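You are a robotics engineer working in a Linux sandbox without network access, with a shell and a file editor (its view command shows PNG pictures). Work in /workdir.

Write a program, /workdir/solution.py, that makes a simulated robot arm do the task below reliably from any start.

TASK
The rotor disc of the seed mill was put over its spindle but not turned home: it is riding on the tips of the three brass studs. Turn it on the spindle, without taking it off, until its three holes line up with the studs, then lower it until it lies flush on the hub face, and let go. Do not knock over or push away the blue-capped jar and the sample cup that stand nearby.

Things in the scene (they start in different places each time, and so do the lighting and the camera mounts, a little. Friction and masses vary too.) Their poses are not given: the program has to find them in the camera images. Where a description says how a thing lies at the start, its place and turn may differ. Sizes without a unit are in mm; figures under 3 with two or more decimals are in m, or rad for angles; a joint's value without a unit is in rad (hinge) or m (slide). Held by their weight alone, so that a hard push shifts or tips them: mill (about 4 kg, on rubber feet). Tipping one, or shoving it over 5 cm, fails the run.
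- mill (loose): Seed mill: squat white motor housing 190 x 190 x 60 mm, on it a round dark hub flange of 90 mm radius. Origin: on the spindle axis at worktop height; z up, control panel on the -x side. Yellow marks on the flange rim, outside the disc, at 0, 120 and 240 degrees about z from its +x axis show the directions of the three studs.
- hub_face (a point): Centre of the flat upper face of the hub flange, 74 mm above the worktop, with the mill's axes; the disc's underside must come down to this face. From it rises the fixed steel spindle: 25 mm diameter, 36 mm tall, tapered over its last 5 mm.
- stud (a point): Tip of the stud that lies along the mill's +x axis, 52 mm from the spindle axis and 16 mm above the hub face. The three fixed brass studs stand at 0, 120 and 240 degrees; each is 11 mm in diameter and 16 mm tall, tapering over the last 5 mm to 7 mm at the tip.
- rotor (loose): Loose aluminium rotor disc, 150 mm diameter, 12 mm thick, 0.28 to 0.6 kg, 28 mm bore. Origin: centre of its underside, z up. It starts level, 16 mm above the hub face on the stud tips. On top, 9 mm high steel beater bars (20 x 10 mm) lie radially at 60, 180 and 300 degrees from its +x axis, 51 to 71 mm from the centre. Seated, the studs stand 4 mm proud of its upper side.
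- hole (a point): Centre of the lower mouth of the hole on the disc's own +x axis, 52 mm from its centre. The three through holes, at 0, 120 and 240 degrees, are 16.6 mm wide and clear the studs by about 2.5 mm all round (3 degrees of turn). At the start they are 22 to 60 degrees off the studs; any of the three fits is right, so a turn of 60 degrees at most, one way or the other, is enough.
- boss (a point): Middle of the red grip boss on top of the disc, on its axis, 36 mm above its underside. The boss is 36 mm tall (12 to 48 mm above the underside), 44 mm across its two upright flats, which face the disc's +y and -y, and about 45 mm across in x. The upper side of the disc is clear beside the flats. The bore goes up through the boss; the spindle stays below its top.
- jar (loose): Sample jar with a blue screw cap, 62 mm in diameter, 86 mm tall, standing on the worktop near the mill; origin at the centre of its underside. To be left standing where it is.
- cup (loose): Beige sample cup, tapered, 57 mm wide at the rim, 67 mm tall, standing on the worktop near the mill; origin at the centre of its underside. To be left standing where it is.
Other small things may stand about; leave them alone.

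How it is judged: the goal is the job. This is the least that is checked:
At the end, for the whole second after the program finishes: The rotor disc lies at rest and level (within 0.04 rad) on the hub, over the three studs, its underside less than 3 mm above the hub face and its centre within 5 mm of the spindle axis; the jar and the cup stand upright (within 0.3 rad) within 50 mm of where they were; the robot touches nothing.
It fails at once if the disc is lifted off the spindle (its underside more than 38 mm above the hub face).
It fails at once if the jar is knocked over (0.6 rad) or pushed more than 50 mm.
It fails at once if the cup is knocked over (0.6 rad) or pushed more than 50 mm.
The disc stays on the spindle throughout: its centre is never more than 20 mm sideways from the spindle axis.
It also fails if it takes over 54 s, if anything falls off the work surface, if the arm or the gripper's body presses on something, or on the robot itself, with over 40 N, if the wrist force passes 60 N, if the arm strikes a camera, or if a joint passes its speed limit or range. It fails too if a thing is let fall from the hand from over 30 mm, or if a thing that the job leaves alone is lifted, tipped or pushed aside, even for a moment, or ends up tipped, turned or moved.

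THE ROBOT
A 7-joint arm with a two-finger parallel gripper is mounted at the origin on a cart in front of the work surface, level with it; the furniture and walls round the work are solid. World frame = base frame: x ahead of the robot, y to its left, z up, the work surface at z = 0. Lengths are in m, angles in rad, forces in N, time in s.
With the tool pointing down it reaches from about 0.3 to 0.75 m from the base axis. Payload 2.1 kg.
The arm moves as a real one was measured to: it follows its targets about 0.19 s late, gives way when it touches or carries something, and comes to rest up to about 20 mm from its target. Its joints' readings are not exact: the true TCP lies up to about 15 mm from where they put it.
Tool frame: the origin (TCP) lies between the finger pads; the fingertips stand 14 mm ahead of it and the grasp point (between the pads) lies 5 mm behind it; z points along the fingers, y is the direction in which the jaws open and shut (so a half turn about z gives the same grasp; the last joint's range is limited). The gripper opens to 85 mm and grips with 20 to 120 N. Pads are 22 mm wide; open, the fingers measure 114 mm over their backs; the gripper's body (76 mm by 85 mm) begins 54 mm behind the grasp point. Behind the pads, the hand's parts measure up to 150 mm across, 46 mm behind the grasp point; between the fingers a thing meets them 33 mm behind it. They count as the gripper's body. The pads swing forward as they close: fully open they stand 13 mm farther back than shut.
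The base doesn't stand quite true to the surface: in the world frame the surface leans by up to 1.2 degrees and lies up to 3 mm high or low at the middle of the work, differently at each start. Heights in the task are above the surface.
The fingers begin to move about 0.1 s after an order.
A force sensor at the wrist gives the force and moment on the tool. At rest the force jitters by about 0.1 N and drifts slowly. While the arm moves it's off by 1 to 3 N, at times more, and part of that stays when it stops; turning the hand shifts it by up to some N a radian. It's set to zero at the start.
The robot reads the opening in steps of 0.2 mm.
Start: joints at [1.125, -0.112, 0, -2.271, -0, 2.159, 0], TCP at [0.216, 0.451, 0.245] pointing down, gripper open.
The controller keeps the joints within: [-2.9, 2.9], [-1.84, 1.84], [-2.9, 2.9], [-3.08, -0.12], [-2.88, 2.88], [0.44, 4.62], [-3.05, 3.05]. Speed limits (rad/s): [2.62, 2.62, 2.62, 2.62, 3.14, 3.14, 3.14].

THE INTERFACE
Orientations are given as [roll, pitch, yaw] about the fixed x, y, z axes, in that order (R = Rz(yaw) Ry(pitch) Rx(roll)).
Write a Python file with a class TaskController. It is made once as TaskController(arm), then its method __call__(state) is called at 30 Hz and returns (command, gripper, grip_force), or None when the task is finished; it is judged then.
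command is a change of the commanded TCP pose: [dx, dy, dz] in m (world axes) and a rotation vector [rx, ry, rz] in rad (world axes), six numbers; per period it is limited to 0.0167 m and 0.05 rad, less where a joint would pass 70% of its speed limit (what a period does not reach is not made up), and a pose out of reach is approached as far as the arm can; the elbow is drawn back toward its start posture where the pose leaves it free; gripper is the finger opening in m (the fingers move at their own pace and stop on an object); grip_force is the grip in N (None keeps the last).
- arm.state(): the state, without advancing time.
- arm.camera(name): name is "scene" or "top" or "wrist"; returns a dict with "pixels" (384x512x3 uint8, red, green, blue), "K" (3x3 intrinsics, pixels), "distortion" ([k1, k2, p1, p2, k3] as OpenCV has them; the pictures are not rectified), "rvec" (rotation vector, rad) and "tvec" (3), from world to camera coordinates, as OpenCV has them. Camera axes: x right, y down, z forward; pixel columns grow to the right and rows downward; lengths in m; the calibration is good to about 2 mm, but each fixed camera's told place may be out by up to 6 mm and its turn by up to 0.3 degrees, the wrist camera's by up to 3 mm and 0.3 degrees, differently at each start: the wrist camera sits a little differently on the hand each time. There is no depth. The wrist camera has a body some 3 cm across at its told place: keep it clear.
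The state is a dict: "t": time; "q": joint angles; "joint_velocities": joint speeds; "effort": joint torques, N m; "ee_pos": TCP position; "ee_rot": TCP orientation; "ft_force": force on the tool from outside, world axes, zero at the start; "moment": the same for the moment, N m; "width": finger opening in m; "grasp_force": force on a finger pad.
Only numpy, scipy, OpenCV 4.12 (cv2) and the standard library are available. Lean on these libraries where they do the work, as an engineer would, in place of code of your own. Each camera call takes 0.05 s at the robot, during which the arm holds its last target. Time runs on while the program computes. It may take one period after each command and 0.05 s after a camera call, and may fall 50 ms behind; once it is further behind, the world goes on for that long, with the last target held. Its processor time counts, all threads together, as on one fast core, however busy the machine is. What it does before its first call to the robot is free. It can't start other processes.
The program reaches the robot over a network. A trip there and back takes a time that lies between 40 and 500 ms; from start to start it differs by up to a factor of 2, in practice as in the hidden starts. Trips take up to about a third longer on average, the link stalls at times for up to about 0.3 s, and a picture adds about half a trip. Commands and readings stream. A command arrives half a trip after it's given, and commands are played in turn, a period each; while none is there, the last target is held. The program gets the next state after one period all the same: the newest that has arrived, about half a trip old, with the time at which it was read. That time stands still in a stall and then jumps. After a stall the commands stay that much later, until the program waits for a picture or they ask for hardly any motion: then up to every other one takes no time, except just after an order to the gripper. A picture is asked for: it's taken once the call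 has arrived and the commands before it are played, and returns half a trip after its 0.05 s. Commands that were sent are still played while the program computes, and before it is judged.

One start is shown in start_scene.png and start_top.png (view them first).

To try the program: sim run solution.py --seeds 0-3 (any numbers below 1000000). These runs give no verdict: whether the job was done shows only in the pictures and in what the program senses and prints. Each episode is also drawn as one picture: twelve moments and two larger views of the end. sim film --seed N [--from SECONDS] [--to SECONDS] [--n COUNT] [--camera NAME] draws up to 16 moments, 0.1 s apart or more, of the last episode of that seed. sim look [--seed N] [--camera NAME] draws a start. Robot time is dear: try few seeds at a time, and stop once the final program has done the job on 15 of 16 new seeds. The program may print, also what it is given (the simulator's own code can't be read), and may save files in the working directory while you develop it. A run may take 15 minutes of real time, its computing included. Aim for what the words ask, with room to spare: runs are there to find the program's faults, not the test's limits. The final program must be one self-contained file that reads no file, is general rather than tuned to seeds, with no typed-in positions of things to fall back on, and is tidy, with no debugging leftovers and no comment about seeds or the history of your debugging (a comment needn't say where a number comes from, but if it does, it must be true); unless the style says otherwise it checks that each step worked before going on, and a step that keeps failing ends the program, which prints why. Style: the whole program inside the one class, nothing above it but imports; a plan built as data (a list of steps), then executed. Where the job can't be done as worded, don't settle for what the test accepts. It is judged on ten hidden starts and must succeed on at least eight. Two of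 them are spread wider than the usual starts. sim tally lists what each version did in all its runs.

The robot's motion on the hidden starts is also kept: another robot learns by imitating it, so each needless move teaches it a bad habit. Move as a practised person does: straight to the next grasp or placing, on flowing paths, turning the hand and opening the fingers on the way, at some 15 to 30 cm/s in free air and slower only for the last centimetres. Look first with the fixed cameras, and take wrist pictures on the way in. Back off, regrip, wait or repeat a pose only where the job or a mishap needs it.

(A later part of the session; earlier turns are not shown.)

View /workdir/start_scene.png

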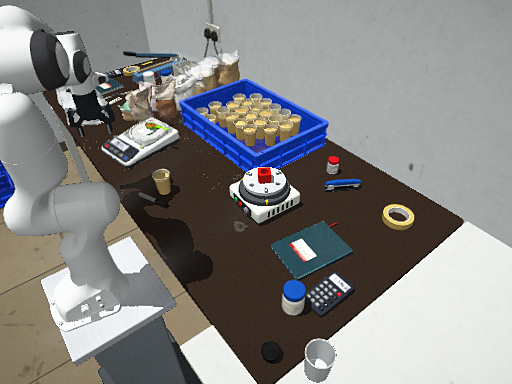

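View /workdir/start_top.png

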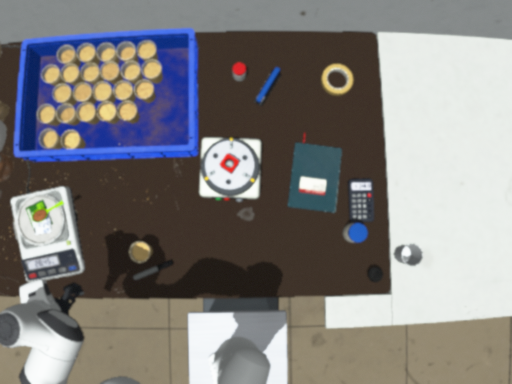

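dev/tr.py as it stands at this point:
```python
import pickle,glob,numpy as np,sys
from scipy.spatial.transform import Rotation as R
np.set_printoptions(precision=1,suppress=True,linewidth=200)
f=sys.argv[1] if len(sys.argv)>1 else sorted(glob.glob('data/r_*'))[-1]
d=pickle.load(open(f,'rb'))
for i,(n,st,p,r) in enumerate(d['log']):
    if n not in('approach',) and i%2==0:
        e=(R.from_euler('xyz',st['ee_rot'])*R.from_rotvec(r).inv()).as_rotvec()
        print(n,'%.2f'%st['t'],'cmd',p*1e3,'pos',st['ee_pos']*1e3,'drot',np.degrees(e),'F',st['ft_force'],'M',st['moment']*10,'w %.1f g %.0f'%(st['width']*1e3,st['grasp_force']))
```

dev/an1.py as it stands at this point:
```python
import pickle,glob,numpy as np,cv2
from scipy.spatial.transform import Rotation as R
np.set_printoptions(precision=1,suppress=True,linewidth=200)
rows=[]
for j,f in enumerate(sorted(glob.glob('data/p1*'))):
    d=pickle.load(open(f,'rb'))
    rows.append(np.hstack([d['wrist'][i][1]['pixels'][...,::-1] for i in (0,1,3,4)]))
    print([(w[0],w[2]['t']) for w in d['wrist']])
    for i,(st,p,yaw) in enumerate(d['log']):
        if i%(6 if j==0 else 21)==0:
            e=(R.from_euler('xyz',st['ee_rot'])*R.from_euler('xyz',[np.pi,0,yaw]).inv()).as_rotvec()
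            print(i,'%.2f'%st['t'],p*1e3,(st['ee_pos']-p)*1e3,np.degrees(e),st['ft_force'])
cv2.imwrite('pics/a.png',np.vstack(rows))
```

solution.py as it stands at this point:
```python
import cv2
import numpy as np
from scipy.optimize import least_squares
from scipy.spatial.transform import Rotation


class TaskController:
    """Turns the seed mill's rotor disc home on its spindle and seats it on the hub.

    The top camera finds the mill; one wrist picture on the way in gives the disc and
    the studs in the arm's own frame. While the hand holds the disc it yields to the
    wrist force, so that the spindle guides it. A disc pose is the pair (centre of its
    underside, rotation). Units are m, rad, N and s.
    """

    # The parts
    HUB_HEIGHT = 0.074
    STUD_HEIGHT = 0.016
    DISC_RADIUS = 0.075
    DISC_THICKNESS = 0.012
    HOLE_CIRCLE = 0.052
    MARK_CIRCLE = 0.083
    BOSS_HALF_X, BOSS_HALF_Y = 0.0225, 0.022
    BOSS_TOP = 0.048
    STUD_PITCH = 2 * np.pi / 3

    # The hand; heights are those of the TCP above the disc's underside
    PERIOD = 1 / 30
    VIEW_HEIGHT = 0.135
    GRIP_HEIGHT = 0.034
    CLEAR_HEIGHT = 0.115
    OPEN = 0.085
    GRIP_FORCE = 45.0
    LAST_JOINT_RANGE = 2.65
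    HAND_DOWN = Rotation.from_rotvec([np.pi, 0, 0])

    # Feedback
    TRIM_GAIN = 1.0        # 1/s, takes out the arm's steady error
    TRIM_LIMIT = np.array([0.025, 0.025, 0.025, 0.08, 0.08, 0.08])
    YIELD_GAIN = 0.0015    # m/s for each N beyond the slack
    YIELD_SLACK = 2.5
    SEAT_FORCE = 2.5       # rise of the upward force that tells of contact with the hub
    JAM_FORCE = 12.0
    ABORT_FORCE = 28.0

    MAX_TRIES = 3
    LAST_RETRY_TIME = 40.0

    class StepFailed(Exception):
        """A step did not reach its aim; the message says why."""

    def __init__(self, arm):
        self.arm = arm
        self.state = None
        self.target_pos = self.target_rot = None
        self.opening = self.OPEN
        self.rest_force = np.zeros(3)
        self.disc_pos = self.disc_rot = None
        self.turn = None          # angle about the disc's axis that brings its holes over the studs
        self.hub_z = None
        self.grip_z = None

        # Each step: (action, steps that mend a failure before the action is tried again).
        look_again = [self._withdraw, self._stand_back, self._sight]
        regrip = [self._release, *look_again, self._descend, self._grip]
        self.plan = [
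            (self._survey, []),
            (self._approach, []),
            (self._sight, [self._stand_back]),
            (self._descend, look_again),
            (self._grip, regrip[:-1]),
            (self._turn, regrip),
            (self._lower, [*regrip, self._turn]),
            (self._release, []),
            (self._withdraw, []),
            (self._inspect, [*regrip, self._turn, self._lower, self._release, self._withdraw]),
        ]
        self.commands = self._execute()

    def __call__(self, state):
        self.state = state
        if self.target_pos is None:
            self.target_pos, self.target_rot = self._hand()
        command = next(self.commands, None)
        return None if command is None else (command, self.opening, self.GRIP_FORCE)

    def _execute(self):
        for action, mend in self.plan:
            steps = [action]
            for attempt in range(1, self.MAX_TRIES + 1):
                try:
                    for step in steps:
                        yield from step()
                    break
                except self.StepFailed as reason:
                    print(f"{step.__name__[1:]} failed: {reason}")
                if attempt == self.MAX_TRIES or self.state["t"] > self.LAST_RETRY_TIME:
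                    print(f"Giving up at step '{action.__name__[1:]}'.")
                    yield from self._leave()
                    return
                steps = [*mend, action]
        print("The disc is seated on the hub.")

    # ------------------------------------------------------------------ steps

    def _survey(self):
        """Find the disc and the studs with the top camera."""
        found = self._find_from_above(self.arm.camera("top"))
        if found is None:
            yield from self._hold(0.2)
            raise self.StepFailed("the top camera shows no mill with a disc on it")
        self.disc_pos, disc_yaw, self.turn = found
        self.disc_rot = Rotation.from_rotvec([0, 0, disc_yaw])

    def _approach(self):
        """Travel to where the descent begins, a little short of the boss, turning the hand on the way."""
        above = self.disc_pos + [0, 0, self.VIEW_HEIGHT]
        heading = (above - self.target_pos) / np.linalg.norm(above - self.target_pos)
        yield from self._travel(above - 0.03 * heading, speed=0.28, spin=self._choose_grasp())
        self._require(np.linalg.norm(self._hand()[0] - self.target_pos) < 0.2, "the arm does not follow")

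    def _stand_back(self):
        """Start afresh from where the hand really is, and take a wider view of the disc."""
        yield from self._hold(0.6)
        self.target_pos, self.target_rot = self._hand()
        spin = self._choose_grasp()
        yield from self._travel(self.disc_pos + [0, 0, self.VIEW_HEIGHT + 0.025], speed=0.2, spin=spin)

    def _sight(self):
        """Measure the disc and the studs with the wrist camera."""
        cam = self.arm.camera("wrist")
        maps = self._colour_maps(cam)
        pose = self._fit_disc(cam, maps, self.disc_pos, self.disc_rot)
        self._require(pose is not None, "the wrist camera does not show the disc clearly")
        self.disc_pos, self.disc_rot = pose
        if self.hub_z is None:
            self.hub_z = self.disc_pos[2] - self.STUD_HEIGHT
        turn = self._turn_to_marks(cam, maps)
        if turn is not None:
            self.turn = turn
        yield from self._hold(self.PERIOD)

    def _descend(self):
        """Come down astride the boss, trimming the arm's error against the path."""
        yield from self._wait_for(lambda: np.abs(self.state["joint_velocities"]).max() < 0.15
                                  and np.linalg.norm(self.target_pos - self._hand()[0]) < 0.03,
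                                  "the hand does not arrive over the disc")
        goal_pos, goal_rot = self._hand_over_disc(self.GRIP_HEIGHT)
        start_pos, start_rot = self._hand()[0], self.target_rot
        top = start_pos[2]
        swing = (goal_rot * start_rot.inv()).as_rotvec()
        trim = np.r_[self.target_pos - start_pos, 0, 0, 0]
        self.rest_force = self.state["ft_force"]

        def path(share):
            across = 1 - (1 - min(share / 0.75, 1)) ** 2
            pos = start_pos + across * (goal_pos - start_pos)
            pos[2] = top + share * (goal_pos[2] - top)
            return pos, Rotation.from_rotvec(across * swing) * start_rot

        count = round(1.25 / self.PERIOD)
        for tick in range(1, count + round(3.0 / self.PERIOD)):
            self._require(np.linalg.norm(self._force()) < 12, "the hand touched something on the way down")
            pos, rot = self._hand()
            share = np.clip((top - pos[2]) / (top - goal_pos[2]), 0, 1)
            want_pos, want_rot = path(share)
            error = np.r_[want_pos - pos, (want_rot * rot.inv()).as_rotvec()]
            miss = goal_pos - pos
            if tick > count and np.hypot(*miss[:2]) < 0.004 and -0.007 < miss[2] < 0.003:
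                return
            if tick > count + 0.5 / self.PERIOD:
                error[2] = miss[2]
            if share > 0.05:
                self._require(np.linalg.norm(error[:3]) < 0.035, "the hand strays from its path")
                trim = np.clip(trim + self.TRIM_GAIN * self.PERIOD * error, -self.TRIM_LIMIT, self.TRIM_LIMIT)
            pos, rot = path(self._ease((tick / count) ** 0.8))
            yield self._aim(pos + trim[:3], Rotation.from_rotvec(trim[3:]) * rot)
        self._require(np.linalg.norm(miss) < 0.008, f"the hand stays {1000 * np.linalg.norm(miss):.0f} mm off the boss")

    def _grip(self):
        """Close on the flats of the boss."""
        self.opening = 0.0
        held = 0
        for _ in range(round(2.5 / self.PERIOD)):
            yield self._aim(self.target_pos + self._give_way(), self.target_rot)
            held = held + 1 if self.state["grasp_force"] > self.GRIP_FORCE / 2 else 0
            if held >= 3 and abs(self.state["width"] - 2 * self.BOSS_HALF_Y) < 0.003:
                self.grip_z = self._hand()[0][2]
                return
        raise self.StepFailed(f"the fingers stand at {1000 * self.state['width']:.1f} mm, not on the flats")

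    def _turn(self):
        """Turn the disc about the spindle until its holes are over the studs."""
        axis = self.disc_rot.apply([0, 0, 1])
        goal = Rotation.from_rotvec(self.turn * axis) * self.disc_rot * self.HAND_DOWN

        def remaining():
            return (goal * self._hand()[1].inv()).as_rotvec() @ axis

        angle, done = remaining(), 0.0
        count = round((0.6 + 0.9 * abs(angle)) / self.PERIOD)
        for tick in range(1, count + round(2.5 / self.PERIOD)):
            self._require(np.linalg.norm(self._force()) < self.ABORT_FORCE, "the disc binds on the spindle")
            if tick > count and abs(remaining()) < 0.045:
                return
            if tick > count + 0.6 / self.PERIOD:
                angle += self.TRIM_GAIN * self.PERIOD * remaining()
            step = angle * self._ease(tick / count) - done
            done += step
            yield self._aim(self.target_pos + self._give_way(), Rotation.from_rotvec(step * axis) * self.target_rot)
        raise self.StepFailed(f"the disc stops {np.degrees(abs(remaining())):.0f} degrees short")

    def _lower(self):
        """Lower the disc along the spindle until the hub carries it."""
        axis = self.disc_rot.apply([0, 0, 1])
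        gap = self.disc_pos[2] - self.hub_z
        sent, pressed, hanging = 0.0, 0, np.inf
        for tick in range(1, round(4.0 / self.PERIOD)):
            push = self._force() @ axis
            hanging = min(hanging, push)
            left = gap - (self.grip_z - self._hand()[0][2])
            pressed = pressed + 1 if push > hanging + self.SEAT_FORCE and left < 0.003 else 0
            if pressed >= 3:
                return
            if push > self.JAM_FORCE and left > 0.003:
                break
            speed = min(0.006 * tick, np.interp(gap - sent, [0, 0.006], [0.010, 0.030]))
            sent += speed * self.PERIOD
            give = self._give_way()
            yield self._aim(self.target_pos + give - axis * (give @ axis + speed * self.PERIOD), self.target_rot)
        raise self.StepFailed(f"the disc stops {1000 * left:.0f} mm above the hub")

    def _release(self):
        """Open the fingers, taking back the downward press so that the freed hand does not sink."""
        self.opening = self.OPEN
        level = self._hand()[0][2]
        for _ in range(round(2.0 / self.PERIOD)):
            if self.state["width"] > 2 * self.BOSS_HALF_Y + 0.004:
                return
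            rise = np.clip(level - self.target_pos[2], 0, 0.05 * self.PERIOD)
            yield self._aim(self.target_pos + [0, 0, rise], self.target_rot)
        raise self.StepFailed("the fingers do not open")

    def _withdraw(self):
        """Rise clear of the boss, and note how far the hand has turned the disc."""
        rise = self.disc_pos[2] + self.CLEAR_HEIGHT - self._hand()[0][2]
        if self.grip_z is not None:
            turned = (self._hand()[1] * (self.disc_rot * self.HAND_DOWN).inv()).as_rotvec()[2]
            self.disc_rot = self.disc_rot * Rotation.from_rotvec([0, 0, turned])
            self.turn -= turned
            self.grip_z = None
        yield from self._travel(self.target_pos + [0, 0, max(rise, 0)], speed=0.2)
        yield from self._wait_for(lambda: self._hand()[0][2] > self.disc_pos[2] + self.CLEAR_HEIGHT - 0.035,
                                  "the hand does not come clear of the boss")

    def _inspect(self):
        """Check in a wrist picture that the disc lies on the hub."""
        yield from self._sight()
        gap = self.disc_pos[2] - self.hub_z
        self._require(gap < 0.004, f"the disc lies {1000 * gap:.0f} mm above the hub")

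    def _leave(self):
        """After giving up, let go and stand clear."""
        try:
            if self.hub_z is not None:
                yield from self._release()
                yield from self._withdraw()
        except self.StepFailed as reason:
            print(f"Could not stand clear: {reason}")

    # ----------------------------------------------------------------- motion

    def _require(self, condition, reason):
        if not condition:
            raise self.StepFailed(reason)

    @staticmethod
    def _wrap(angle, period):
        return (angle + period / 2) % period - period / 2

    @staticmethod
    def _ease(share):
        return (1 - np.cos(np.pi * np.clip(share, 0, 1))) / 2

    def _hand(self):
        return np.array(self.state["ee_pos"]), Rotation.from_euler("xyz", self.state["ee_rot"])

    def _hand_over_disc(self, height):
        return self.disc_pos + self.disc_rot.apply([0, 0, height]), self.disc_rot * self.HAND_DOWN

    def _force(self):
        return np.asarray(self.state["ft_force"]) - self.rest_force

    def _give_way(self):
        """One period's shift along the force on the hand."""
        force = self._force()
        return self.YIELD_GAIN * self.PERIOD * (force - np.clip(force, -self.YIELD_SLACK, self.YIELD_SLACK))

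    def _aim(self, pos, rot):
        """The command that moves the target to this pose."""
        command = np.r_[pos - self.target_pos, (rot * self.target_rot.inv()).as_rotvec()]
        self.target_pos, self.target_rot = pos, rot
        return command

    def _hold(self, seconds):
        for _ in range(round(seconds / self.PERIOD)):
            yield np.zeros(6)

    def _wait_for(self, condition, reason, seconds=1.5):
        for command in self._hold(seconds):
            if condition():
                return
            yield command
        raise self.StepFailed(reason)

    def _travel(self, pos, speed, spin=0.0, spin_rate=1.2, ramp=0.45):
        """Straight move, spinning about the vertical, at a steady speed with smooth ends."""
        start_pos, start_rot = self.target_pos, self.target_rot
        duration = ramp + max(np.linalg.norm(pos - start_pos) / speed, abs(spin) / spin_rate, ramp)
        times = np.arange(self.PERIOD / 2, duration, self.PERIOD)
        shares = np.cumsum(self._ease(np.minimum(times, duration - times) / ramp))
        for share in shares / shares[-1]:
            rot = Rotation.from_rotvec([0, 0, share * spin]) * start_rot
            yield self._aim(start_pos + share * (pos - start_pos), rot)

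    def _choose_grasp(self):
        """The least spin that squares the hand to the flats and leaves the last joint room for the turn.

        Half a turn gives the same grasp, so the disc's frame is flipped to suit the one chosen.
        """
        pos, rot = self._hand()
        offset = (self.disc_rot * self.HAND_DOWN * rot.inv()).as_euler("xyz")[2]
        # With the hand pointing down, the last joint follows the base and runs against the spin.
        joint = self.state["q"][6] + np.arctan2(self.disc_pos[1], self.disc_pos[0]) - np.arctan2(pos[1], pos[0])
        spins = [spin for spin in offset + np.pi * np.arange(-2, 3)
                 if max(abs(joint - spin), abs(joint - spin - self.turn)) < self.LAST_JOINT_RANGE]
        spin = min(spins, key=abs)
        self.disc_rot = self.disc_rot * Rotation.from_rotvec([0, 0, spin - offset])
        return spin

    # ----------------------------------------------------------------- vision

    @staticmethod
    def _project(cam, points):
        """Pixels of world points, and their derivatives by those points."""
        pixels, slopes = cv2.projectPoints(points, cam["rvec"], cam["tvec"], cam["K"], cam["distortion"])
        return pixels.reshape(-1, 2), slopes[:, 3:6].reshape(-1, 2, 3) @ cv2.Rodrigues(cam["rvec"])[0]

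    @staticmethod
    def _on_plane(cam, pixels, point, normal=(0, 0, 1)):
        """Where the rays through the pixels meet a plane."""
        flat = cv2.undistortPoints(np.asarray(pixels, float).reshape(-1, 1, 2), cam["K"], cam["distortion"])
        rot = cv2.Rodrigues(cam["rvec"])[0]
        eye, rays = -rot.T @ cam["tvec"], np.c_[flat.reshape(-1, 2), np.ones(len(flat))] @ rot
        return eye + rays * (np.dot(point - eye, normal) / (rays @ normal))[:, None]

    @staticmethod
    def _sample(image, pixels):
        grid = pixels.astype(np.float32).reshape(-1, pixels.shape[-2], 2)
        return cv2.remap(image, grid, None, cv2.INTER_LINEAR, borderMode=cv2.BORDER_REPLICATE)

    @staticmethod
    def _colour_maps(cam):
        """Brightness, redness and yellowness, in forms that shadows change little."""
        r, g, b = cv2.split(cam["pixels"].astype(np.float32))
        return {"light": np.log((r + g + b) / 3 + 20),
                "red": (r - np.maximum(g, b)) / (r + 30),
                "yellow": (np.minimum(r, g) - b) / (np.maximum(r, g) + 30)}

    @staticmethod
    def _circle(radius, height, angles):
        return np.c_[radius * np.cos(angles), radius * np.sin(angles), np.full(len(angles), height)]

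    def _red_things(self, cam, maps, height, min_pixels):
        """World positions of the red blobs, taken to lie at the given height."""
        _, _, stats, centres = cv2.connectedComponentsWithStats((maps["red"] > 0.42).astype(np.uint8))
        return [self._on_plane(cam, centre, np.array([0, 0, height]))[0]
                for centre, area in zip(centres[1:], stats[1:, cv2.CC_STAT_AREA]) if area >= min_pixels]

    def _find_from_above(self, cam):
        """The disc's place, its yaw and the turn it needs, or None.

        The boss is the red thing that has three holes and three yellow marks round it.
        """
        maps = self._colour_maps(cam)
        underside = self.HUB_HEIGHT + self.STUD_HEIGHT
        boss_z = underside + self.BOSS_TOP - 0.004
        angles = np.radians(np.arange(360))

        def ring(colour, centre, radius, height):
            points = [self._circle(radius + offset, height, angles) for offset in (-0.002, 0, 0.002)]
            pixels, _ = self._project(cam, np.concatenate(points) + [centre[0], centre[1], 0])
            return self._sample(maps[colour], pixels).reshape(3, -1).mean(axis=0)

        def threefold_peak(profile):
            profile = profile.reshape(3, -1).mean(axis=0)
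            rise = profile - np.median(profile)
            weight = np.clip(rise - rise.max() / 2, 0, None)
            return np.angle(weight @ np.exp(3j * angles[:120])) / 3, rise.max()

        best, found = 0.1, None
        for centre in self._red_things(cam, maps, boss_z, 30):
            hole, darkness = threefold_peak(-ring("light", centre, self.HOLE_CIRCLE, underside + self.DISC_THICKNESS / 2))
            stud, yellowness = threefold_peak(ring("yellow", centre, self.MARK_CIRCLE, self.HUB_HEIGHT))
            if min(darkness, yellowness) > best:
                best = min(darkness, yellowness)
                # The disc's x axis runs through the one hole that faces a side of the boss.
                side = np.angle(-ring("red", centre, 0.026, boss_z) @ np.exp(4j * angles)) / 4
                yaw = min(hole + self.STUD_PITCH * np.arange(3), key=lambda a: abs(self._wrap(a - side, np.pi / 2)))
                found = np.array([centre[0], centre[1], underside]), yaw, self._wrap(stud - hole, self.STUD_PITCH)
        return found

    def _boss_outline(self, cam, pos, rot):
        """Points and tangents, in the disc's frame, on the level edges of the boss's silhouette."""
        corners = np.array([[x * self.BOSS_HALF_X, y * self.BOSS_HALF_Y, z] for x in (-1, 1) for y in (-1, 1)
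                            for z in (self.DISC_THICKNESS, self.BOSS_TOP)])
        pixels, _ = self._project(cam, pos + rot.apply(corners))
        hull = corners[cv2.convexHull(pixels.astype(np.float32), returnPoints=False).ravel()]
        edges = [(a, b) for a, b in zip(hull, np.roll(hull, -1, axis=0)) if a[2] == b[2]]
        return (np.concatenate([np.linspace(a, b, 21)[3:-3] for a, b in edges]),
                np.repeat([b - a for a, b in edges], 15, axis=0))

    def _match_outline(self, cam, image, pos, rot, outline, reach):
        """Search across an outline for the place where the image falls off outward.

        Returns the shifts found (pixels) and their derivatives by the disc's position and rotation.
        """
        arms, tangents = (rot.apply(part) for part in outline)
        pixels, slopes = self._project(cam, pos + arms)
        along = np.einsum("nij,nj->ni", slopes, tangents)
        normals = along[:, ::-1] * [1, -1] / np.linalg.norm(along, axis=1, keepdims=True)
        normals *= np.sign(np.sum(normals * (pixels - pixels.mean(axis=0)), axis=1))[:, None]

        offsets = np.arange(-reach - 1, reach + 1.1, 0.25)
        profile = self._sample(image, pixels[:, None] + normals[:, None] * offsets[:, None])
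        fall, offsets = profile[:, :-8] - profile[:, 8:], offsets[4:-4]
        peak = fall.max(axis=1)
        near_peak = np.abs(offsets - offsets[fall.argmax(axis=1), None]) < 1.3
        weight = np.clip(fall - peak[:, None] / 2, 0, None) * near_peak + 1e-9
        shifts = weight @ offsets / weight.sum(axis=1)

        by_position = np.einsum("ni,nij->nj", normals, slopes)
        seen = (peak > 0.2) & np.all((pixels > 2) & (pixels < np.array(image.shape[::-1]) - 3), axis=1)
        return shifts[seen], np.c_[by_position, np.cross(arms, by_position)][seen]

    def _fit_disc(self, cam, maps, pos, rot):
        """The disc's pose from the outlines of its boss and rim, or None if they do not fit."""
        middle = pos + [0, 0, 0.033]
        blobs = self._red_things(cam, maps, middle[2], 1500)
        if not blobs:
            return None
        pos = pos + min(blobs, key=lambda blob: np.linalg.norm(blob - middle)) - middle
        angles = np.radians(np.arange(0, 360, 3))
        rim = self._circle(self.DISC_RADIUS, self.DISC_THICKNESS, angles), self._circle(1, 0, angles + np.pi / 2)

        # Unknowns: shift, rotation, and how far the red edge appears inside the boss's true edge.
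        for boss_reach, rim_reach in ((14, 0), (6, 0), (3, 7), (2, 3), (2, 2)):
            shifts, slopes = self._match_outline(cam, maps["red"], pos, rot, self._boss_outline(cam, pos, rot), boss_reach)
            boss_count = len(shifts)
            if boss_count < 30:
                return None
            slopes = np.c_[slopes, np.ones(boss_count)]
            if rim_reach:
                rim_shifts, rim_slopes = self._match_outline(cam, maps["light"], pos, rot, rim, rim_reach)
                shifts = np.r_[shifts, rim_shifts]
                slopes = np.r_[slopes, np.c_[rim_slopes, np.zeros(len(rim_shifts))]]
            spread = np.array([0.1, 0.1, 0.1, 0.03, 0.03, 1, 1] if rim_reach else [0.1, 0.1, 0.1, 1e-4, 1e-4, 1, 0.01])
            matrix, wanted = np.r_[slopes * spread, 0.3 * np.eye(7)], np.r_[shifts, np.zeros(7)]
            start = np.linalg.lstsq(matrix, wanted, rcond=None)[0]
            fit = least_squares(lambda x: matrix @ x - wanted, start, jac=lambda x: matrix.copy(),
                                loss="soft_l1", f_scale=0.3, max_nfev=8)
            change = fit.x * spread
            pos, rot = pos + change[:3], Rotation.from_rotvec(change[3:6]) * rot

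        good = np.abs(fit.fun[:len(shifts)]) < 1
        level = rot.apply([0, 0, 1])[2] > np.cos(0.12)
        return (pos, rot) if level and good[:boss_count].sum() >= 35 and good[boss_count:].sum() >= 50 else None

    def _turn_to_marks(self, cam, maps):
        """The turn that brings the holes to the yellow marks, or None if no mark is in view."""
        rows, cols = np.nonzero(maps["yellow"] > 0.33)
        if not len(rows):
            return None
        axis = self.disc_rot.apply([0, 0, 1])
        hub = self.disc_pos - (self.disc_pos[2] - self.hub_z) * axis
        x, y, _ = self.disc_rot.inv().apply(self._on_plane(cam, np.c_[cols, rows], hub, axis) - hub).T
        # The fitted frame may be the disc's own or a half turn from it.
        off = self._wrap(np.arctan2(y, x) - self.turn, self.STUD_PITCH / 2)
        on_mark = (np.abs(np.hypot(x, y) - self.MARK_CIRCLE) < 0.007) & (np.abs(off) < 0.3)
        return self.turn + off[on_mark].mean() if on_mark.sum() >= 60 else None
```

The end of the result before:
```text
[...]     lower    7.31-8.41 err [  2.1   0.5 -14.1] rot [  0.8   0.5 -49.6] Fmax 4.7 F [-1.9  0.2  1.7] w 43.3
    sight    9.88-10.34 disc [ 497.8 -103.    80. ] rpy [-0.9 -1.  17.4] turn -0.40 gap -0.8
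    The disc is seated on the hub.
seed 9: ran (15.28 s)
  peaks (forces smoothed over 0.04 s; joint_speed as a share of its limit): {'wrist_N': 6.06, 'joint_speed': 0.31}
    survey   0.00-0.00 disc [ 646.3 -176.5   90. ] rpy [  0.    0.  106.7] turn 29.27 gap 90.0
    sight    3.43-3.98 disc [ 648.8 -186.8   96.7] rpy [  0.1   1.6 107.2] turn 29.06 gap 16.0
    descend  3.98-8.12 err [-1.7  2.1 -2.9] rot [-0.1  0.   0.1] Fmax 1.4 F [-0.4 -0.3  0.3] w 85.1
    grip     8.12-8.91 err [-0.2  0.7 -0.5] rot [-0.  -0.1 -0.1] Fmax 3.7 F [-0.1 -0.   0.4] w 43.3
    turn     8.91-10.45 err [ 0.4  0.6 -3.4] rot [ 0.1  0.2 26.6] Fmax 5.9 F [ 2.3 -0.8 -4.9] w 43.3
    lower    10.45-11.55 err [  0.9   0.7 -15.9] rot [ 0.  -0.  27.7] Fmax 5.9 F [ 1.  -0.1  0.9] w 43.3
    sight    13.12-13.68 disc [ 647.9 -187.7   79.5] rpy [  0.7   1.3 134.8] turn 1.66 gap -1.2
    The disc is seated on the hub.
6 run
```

```bash
cd /workdir; python3 - <<'E'
import pickle,glob,numpy as np
for f in sorted(glob.glob('data/r_*'))[-6:]:
    L=pickle.load(open(f,'rb'))['log'];print(f,L[-1][1]['t'])
E
f=$(python3 -c "
import pickle,glob
print(max(sorted(glob.glob('data/r_*'))[-6:],key=lambda f:pickle.load(open(f,'rb'))['log'][-1][1]['t']))"); python3 dev/tr.py $f | grep -e descend -e grip | cut -c1-90
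python3 - <<'E'
import pickle,glob,numpy as np
from scipy.spatial.transform import Rotation as R
np.set_printoptions(precision=1,suppress=True,linewidth=200)
for f in sorted(glob.glob('data/r_*'))[1:]:
    L=pickle.load(open(f,'rb'))['log']
    j=[k for k,l in enumerate(L) if l[0]=='turn'][0]
    if max(np.linalg.norm(l[1]['ft_force']) for l in L[j-8:j+5])>12:
        print(f)
        for l in L[j-7:j+4]:
            s=l[1];r=R.from_euler('xyz',s['ee_rot']).inv();print(r.apply(s['ft_force']),r.apply(s['ee_pos']-L[j-8][1]['ee_pos'])*1e3,'%.1f %.0f'%(s['width']*1e3,s['grasp_force']))
E
```

```text
data/r_1799215555699.pkl 9.2333
data/r_1799215556985.pkl 9.8333
data/r_1799215559000.pkl 11.4583
data/r_1799215563350.pkl 10.2167
data/r_1799215589345.pkl 10.3417
data/r_1799215599706.pkl 13.675
descend 4.02 cmd [ 630.7 -153.8  223.6] pos [ 623.4 -151.4  221.2] drot [-0.4  0.3 -0.9] F
descend 4.08 cmd [ 633.6 -157.5  219.7] pos [ 624.1 -150.3  221.5] drot [-0.3  0.4 -0.8] F
descend 4.15 cmd [ 637.  -162.   214.5] pos [ 624.6 -149.6  222. ] drot [-0.1  0.4 -0.8] F
descend 4.22 cmd [ 640.6 -166.8  208.4] pos [ 624.8 -149.3  222.4] drot [ 0.   0.4 -0.9] F
descend 4.28 cmd [ 644.2 -171.4  201.7] pos [ 624.9 -149.4  222.7] drot [ 0.2  0.4 -0.9] F
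descend 4.35 cmd [ 647.4 -175.6  194.7] pos [ 625.  -149.5  222.8] drot [ 0.3  0.5 -1. ] F
descend 4.42 cmd [ 650.  -179.2  187.4] pos [ 625.  -149.5  222.8] drot [ 0.5  0.5 -1.1] F
descend 4.48 cmd [ 652.1 -181.9  180.3] pos [ 625.3 -149.5  222.4] drot [ 0.7  0.5 -1.1] F
descend 4.55 cmd [ 653.6 -183.9  173.2] pos [ 625.8 -150.3  221.3] drot [ 0.8  0.5 -1.1] F
descend 4.62 cmd [ 654.5 -185.1  166.6] pos [ 626.8 -152.5  219.1] drot [ 0.9  0.6 -1.1] F
descend 4.68 cmd [ 654.9 -185.6  160.3] pos [ 627.9 -155.9  215.5] drot [ 1.   0.8 -1.1] F
descend 4.75 cmd [ 655.  -185.8  154.6] pos [ 629.5 -160.3  210.4] drot [ 1.   1.1 -1.1] F
descend 4.82 cmd [ 655.1 -185.9  149.5] pos [ 631.7 -165.   204.1] drot [ 0.9  1.3 -1.1] F
descend 4.88 cmd [ 655.3 -186.1  145.1] pos [ 634.3 -169.6  196.9] drot [ 0.8  1.5 -1.2] F
descend 4.95 cmd [ 655.6 -186.3  141.5] pos [ 636.9 -173.5  188.9] drot [ 0.7  1.6 -1.2] F
descend 5.02 cmd [ 656.  -186.5  138.7] pos [ 639.2 -176.5  180.7] drot [ 0.7  1.8 -1.2] F
descend 5.08 cmd [ 656.3 -186.8  136.6] pos [ 641.  -178.3  173.6] drot [ 0.6  1.9 -1.3] F
descend 5.15 cmd [ 656.7 -187.1  135.4] pos [ 642.8 -179.6  165.1] drot [ 0.7  2.  -1.3] F
descend 5.22 cmd [ 657.  -187.5  135. ] pos [ 644.  -180.   158.2] drot [ 0.7  2.1 -1.3] F
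descend 5.28 cmd [ 657.2 -187.9  135. ] pos [ 645.1 -180.   152.2] drot [ 0.8  2.2 -1.4] F
descend 5.34 cmd [ 657.4 -188.3  135. ] pos [ 646.1 -179.8  147.8] drot [ 0.9  2.2 -1.4] F
descend 5.42 cmd [ 657.5 -188.7  135. ] pos [ 647.4 -179.5  143.1] drot [ 1.1  2.1 -1.4] F
descend 5.48 cmd [ 657.5 -189.1  135. ] pos [ 648.4 -179.4  139.8] drot [ 1.2  2.1 -1.4] F
descend 5.55 cmd [ 657.5 -189.6  135. ] pos [ 649.2 -179.5  137.3] drot [ 1.3  2.  -1.4] F
descend 5.62 cmd [ 657.4 -190.   135. ] pos [ 649.9 -179.8  135.4] drot [ 1.4  2.  -1.4] F
descend 5.68 cmd [ 657.3 -190.4  135. ] pos [ 650.4 -180.3  134.3] drot [ 1.4  1.9 -1.4] F
descend 5.75 cmd [ 657.2 -190.7  134.9] pos [ 650.8 -180.8  133.9] drot [ 1.5  1.9 -1.3] F
descend 5.82 cmd [ 657.  -191.   134.7] pos [ 651.3 -181.4  133.7] drot [ 1.5  1.8 -1.2] F
descend 5.88 cmd [ 656.8 -191.3  134.5] pos [ 651.7 -182.   133.5] drot [ 1.5  1.7 -1.1] F
descend 5.95 cmd [ 656.6 -191.5  134.3] pos [ 652.  -182.6  133.3] drot [ 1.5  1.7 -1. ] F
descend 6.02 cmd [ 656.4 -191.7  134.2] pos [ 652.3 -183.1  133.2] drot [ 1.5  1.6 -0.9] F
descend 6.08 cmd [ 656.1 -191.8  134. ] pos [ 652.5 -183.7  133. ] drot [ 1.5  1.6 -0.8] F
descend 6.15 cmd [ 655.8 -192.   133.9] pos [ 652.8 -184.2  132.9] drot [ 1.4  1.5 -0.7] F
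descend 6.22 cmd [ 655.5 -192.   133.7] pos [ 653.  -184.7  132.7] drot [ 1.4  1.5 -0.6] F
descend 6.28 cmd [ 655.2 -192.1  133.6] pos [ 653.2 -185.2  132.6] drot [ 1.4  1.5 -0.5] F
descend 6.34 cmd [ 654.9 -192.1  133.5] pos [ 653.3 -185.6  132.5] drot [ 1.4  1.4 -0.3] F
descend 6.42 cmd [ 654.6 -192.1  133.3] pos [ 653.5 -186.1  132.3] drot [ 1.4  1.4 -0.2] F
descend 6.47 cmd [ 654.3 -192.1  133.2] pos [ 653.6 -186.4  132.2] drot [ 1.3  1.4 -0. ] F
descend 6.55 cmd [ 653.9 -192.   133.1] pos [ 653.7 -186.8  132.1] drot [1.3 1.4 0.1] F [ 
descend 6.62 cmd [ 653.6 -191.9  133.1] pos [ 653.7 -187.1  131.9] drot [1.3 1.3 0.3] F [-
descend 6.68 cmd [ 653.2 -191.8  133. ] pos [ 653.8 -187.3  131.8] drot [1.3 1.3 0.4] F [-
descend 6.74 cmd [ 652.9 -191.7  132.9] pos [ 653.9 -187.5  131.7] drot [1.3 1.3 0.6] F [-
descend 6.81 cmd [ 652.5 -191.6  132.8] pos [ 653.9 -187.7  131.5] drot [1.3 1.3 0.7] F [-
descend 6.88 cmd [ 652.2 -191.5  132.8] pos [ 653.9 -187.9  131.3] drot [1.3 1.3 0.8] F [-
descend 6.95 cmd [ 651.8 -191.3  132.8] pos [ 653.8 -188.1  131. ] drot [1.2 1.3 0.9] F [-
descend 7.02 cmd [ 651.5 -191.2  132.8] pos [ 653.7 -188.1  130.6] drot [1.2 1.3 1. ] F [-
descend 7.08 cmd [ 651.2 -191.   132.8] pos [ 653.5 -188.2  130.2] drot [1.2 1.3 1. ] F [-
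descend 7.15 cmd [ 650.8 -190.9  132.8] pos [ 653.4 -188.1  129.8] drot [1.2 1.3 1. ] F [-
descend 7.21 cmd [ 650.5 -190.7  132.9] pos [ 653.3 -188.1  129.5] drot [1.2 1.3 1.1] F [ 
descend 7.28 cmd [ 650.2 -190.6  133. ] pos [ 653.2 -188.   129.1] drot [1.2 1.3 1.1] F [-
descend 7.34 cmd [ 649.9 -190.4  133.1] pos [ 653.  -188.   128.7] drot [1.1 1.3 1.1] F [-
descend 7.42 cmd [ 649.6 -190.3  133.3] pos [ 652.9 -187.9  128.4] drot [1.1 1.3 1. ] F [-
descend 7.48 cmd [ 649.4 -190.1  133.4] pos [ 652.8 -187.8  128. ] drot [1.1 1.3 1. ] F [-
descend 7.54 cmd [ 649.1 -190.   133.6] pos [ 652.7 -187.8  127.8] drot [1.1 1.3 1. ] F [-
descend 7.62 cmd [ 648.8 -189.9  133.8] pos [ 652.6 -187.7  127.5] drot [1.1 1.3 0.9] F [-
descend 7.68 cmd [ 648.6 -189.8  134.1] pos [ 652.5 -187.6  127.2] drot [1.1 1.4 0.9] F [-
descend 7.75 cmd [ 648.3 -189.6  134.3] pos [ 652.3 -187.5  127. ] drot [1.1 1.4 0.9] F [-
descend 7.82 cmd [ 648.1 -189.5  134.5] pos [ 652.2 -187.4  127. ] drot [1.1 1.4 0.8] F [-
descend 7.88 cmd [ 647.8 -189.4  134.8] pos [ 652.  -187.3  127. ] drot [1.1 1.4 0.8] F [-
descend 7.94 cmd [ 647.6 -189.3  135. ] pos [ 651.8 -187.2  127.1] drot [1.1 1.4 0.7] F [-
descend 8.02 cmd [ 647.4 -189.3  135.2] pos [ 651.5 -187.1  127.4] drot [1.1 1.4 0.7] F [-
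descend 8.08 cmd [ 647.2 -189.2  135.4] pos [ 651.2 -186.9  127.6] drot [1.1 1.4 0.7] F [ 
grip 8.15 cmd [ 647.2 -189.2  135.4] pos [ 651.  -186.8  127.9] drot [1.1 1.4 0.6] F [-0.1
grip 8.22 cmd [ 647.2 -189.2  135.4] pos [ 650.7 -186.7  128.2] drot [1.1 1.4 0.6] F [-0.1
grip 8.28 cmd [ 647.2 -189.2  135.4] pos [ 650.5 -186.5  128.4] drot [1.1 1.4 0.5] F [-0. 
grip 8.34 cmd [ 647.2 -189.2  135.4] pos [ 650.2 -186.5  128.7] drot [1.1 1.4 0.5] F [-0.1
grip 8.42 cmd [ 647.2 -189.2  135.4] pos [ 650.  -186.3  129. ] drot [1.1 1.4 0.5] F [-0.3
grip 8.48 cmd [ 647.2 -189.2  135.4] pos [ 649.7 -186.2  129.2] drot [1.1 1.4 0.5] F [-0.1
grip 8.55 cmd [ 647.2 -189.2  135.4] pos [ 649.5 -186.1  129.4] drot [1.1 1.4 0.5] F [-0.2
grip 8.61 cmd [ 647.2 -189.2  135.4] pos [ 649.4 -186.1  129.6] drot [1.1 1.4 0.5] F [-0.3
grip 8.68 cmd [ 647.2 -189.2  135.4] pos [ 649.3 -186.   129.8] drot [1.1 1.4 0.5] F [-0.2
grip 8.75 cmd [ 647.2 -189.2  135.4] pos [ 649.2 -186.   129.8] drot [1.1 1.4 0.4] F [-0.2
grip 8.82 cmd [ 647.2 -189.2  135.4] pos [ 649.1 -186.   129.8] drot [1.1 1.4 0.4] F [-0.2
grip 8.88 cmd [ 647.2 -189.2  135.4] pos [ 649.3 -185.9  130.2] drot [1.1 1.3 0.4] F [0.1 
data/r_1799215378051.pkl
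[-0.2  0.  -0.1] [0.1 0.  0.1] 64.6 0
[-0.1 -0.1 -0. ] [0.2 0.  0.2] 59.8 0
[-0.  -0.3 -0. ] [ 0.4 -0.   0.3] 54.8 0
[0.1 0.1 0. ] [ 0.5 -0.   0.4] 51.1 0
[ -0.2  -6.  -12.9] [ 0.6 -0.1  0.5] 44.7 5
[0.8 0.9 1. ] [0.8 0.1 0.2] 43.1 46
[-0.6  0.1 -3. ] [0.9 0.1 0.3] 43.1 47
[-0.3 -0.4 -2.9] [0.9 0.1 0.3] 43.1 47
[-0.5 -0.4 -2.7] [0.9 0.1 0.3] 43.1 47
[-0.3 -0.6 -3.6] [0.9 0.1 0.3] 43.1 47
[-0.5 -0.5 -3.3] [0.9 0.1 0.3] 43.1 47
data/r_1799215455353.pkl
[-0.1  0.1 -0.1] [0.1 0.1 0. ] 64.6 0
[-0.3 -0.1 -0.3] [0.2 0.1 0.1] 59.8 0
[-0.   0.1 -0.3] [0.3 0.1 0.1] 54.8 0
[ -1.2 -14.4 -18.5] [0.4 0.  0.2] 49.8 9
[ -1.5 -13.6 -12.3] [ 0.6 -1.9  0.1] 46.1 7
[-0.1 -5.1  2.5] [ 0.7 -3.3 -0.6] 43.1 48
[ 0.1 -4.3 -5.4] [ 0.7 -3.5 -0.3] 43.1 50
[-0.7 -4.7 -4.6] [ 0.7 -3.5 -0.2] 43.1 49
[-0.1 -5.2 -6. ] [ 0.7 -3.5 -0.2] 43.1 49
[-0.6 -5.4 -5.9] [ 0.7 -3.5 -0.2] 43.1 49
[-0.5 -5.3 -5.7] [ 0.7 -3.5 -0.2] 43.1 49
data/r_1799215556985.pkl
[-0.2 -0.  -0.3] [0.  0.  0.1] 66.9 0
[-0.2 -0.3 -0.2] [0.  0.1 0.1] 62.3 0
[-0.3 -0.3 -0.1] [0.1 0.1 0.2] 57.3 0
[ -1.4 -13.4 -14.4] [ 0.2 -0.2  0.3] 52.3 8
[ -1.7 -12.8 -12.8] [ 0.4 -2.8  0.4] 47.3 7
[-0.8 -2.9  1.9] [ 0.6 -4.9  0.1] 43.3 47
[ 0.  -1.7  2.8] [ 0.5 -5.1 -0.4] 43.3 47
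[ 0.9 -2.7 -1. ] [ 0.4 -5.1 -0.1] 43.3 47
[-1.1 -4.8 -3.9] [ 0.5 -5.   0.1] 43.3 47
[-0.2 -5.  -5.8] [ 0.5 -5.   0.1] 43.3 48
[-0.7 -5.  -4.9] [ 0.5 -5.   0.1] 43.3 48
data/r_1799215589345.pkl
[ 0.2 -0.  -0.1] [0. 0. 0.] 66.9 0
[ 0.1  0.1 -0.2] [0.  0.  0.1] 62.3 0
[-0.  -0.1 -0. ] [0.1 0.  0.1] 58.6 0
[ -0.4  -8.9 -17.5] [ 0.2 -0.   0.2] 52.3 8
[ -1.6 -12.2 -12.1] [ 0.4 -2.3  0.3] 47.3 7
[-1.6 -2.8  0.6] [ 0.7 -4.4 -0. ] 43.3 46
[-0.1 -2.   2.1] [ 0.8 -4.7 -0.5] 43.3 46
[ 0.2 -2.1  0.6] [ 0.7 -4.6 -0.2] 43.3 47
[-0.4 -4.  -3.2] [ 0.7 -4.6 -0.1] 43.3 47
[-0.1 -4.3 -5. ] [ 0.7 -4.6 -0. ] 43.3 47
[-0.3 -4.1 -4.7] [ 0.7 -4.6 -0. ] 43.3 47
```

```bash
cd /workdir; python3 - <<'E'
s=open('solution.py').read()
def rep(a,b):
    global s
    assert s.count(a)==1,a
    s=s.replace(a,b)
rep('''            miss = goal_pos - pos
            if tick > count and np.hypot(*miss[:2]) < 0.004 and -0.007 < miss[2] < 0.003:
                return
            if tick > count + 0.5 / self.PERIOD:
                error[2] = miss[2]
''','''            along, across, above = self.disc_rot.inv().apply(pos - goal_pos)
            overdue = (tick - count) * self.PERIOD
            leeway = np.interp(overdue, [0.3, 1.0], [0, 0.003])
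            if overdue > 0 and abs(along) < 0.007 + leeway and abs(across) < 0.003 + leeway and -0.004 < above < 0.007:
                return
            if overdue > 0.5:
                error[2] = -above
''')
rep('''        self._require(np.linalg.norm(miss) < 0.008, f"the hand stays {1000 * np.linalg.norm(miss):.0f} mm off the boss")
''','''        raise self.StepFailed("the hand does not settle astride the boss")
''')
rep('''            across = 1 - (1 - min(share / 0.75, 1)) ** 2
            pos = start_pos + across * (goal_pos - start_pos)
            pos[2] = top + share * (goal_pos[2] - top)
            return pos, Rotation.from_rotvec(across * swing) * start_rot
''','''            """A curve that is square over the boss before the fingertips reach it."""
            sideways = 1 - (1 - min(share / 0.75, 1)) ** 2
            pos = start_pos + sideways * (goal_pos - start_pos)
            pos[2] = top + share * (goal_pos[2] - top)
            return pos, Rotation.from_rotvec(sideways * swing) * start_rot
''')
rep('''        angle, done = remaining(), 0.0
''','''        # The jaws centre the boss between them, but the hand may stand off the axis along the flats.
        flat = self.disc_rot.apply([1, 0, 0])
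        lever = flat * (flat @ (self._hand()[0] - self.disc_pos))
        angle, done = remaining(), 0.0
''')
rep('''            done += step
            yield self._aim(self.target_pos + self._give_way(), Rotation.from_rotvec(step * axis) * self.target_rot)
''','''            done += step
            spin = Rotation.from_rotvec(step * axis)
            shift = spin.apply(lever) - lever
            lever = lever + shift
            yield self._aim(self.target_pos + shift + self._give_way(), spin * self.target_rot)
''')
i=s.index("        # Each step: (action");j=s.index("        self.commands = ")
s=s[:i]+'''        # Each entry: (step, steps that mend its failure before it is tried again).
        let_go = [self._release, self._withdraw]
        look_again = [*let_go, self._stand_back, self._sight]
        take_hold = [self._descend, self._grip]
        self.plan = [
            (self._survey, []),
            (self._approach, []),
            (self._sight, [self._stand_back]),
            (self._descend, look_again),
            (self._grip, [*look_again, self._descend]),
            (self._turn, [*look_again, *take_hold]),
            (self._lower, [*look_again, *take_hold, self._turn]),
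            (self._release, []),
            (self._withdraw, []),
            (self._sight, [self._stand_back]),
            (self._confirm, [*look_again, *take_hold, self._turn, self._lower, *let_go, self._sight]),
        ]
'''+s[j:]
rep('''    def _inspect(self):
        """Check in a wrist picture that the disc lies on the hub."""
        yield from self._sight()
        gap = self.disc_pos[2] - self.hub_z
        self._require(gap < 0.004, f"the disc lies {1000 * gap:.0f} mm above the hub")
''','''    def _confirm(self):
        """Check that the last picture showed the disc down on the hub."""
        gap = self.disc_pos[2] - self.hub_z
        self._require(gap < 0.003, f"the disc lies {1000 * gap:.0f} mm above the hub")
        yield from self._hold(self.PERIOD)
''')
open('solution.py','w').write(s)
w=open('dev/wrap.py').read().replace("'inspect'","'confirm'");open('dev/wrap.py','w').write(w)
E
cat > dev/fault.py <<'E'

_Logged = TaskController
class TaskController(_Logged):
    n=0
    def _turn_to_marks(s,cam,maps):
        t=super()._turn_to_marks(cam,maps); s.n+=1
        return t+0.22 if s.n==1 else t
E
cat solution.py dev/wrap.py dev/fault.py > dev/faulty.py; sim run dev/faulty.py --seeds 9
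mkdir -p data/looks; for s in $(seq 100 139); do p=$(sim look --seed $s --camera top | awk '{print $2}'); mv $p data/looks/$s.png; done
python3 - <<'E'
import sys,pickle,glob;sys.path.insert(0,'.');from solution import *
v=TaskController(None);c=pickle.load(open(sorted(glob.glob('data/p0*'))[0],'rb'))['top'];T=[]
for f in sorted(glob.glob('data/looks/*')):
    c['pixels']=cv2.imread(f)[...,::-1].copy();r=v._find_from_above(c)
    if r is None: print(f,None);continue
    p,yaw,turn=r;print(f[-7:-4],np.round(p[:2],3),np.round(np.degrees([yaw,turn])),end=' | ')
    u=v._project(c,p[None]+[0,0,.012])[0][0].astype(int);im=cv2.resize(cv2.imread(f)[u[1]-38:u[1]+38,u[0]-38:u[0]+38],None,fx=3,fy=3,interpolation=cv2.INTER_CUBIC)
    for a,rr,z,col in((yaw,.052,.012,(0,255,0)),(yaw+turn,.083,-.016,(255,0,255))):
        q=(v._project(c,p[None]+[rr*np.cos(a),rr*np.sin(a),z])[0][0]-u+38)*3+1;cv2.circle(im,tuple(q.astype(int)),9,col,1)
    T.append(im)
cv2.imwrite('pics/a.png',np.vstack([np.hstack(T[i:i+8]) for i in range(0,len(T)//8*8,8)]))
E
```

View /workdir/pics/a.png

```text
seed 9: ran (26.17 s)
  peaks (forces smoothed over 0.04 s; joint_speed as a share of its limit): {'wrist_N': 15.39, 'joint_speed': 0.37}
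  printed:
    survey   0.00-0.00 disc [ 646.3 -176.5   90. ] rpy [  0.    0.  106.7] turn 29.27 gap 90.0
    sight    3.43-3.98 disc [ 648.8 -186.8   96.7] rpy [  0.1   1.6 107.2] turn 41.67 gap 16.0
    descend  3.98-5.55 err [5.7 2.5 6.8] rot [ 0.9  0.9 -0.7] Fmax 1.4 F [ 0.1 -0.1  0.5] w 85.1
    grip     5.55-6.34 err [0.2 1.9 2.2] rot [0.7 0.6 0.4] Fmax 20.7 F [-3.4 -0.3  5.2] w 43.1
    turn     6.34-9.28 err [-0.2  1.4 -3.4] rot [ 1.5  1.1 39.1] Fmax 6.2 F [-1.4 -0.4 -0.4] w 43.1
    lower failed: the disc stops 10 mm above the hub
    sight    16.98-17.54 disc [ 652.1 -185.8   79.3] rpy [ -0.7  -1.3 -35.9] turn -1.14 gap -1.3
    descend  17.54-20.11 err [-0.1  0.3  7. ] rot [-0.  0.  0.] Fmax 1.6 F [-0.1  0.2 -0.2] w 85.1
    grip     20.11-20.91 err [0.4 0.3 3.2] rot [-0.1 -0.1 -0.1] Fmax 10.4 F [-1.1  0.7  4.2] w 43.1
    turn     20.91-21.50 err [0.4 0.3 3.1] rot [-0.1 -0.1 -0.1] Fmax 4.5 F [-0.8  0.4  3.7] w 43.1
    lower    21.50-22.48 err [0.5 0.2 3.1] rot [-0.1 -0.1 -0.9] Fmax 6.3 F [-1.5  0.8  6. ] w 43.1
    sight    23.98-24.53 disc [ 652.8 -184.6   79.4] rpy [ -0.7  -1.3 -36.6] turn -0.22 gap -1.3
    The disc is seated on the hub.
    /workdir/data/r_1799215762624.pkl
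seed 9 drawn, picture: /workdir/pics/film_18_9.png
1 run
100 [ 0.603 -0.128] [64. 30.] | 101 [0.592 0.033] [ 54. -50.] | 102 [ 0.646 -0.111] [55. 55.] | 103 [ 0.465 -0.1  ] [93. 48.] | 104 [ 0.652 -0.071] [ 33. -53.] | 105 [0.611 0.026] [65. 57.] | 106 [0.505 0.034] [89. 24.] | 107 [ 0.469 -0.084] [111.  24.] | 108 [ 0.548 -0.089] [79. 31.] | 109 [ 0.538 -0.039] [50. 60.] | 110 [ 0.501 -0.162] [74. 45.] | 111 [ 0.417 -0.207] [105.  25.] | 112 [ 0.469 -0.116] [ 16. -42.] | 113 [ 0.6   -0.081] [ 40. -36.] | 114 [ 0.623 -0.155] [72. 59.] | 115 [ 0.564 -0.134] [ 72. -53.] | 116 [0.561 0.079] [88. 56.] | 117 [ 0.535 -0.064] [ 43. -52.] | 118 [0.462 0.032] [74. 29.] | 119 [ 0.5   -0.057] [  6. -24.] | 120 [ 0.628 -0.153] [ 60. -50.] | 121 [ 0.54  -0.085] [90. 38.] | 122 [ 0.558 -0.123] [ 13. -29.] | 123 [ 0.664 -0.071] [ 24. -44.] | 124 [ 0.619 -0.045] [82. 54.] | 125 [ 0.515 -0.119] [68. 33.] | 126 [ 0.489 -0.096] [121.  27.] | 127 [ 0.543 -0.015] [107.  37.] | 128 [0.679 0.03 ] [81. 35.] | 129 [ 0.493 -0.156] [ 71. -49.] | 130 [ 0.507 -0.163] [57. 60.] | 131 [ 0.48  -0.027] [44. 54.] | 132 [ 0.518 -0.022] [113.  28.] | 133 [0.472 0.001] [93. 33.] | 134 [ 0.536 -0.005] [88. 48.] | 135 [ 0.593 -0.016] [87. 60.] | 136 [ 0.534 -0.08 ] [ 30. -39.] | 137 [ 0.506 -0.103] [ 57. -48.] | 138 [0.551 0.07 ] [ 60. -35.] | 139 [ 0.555 -0.132] [ 14. -40.] |
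```

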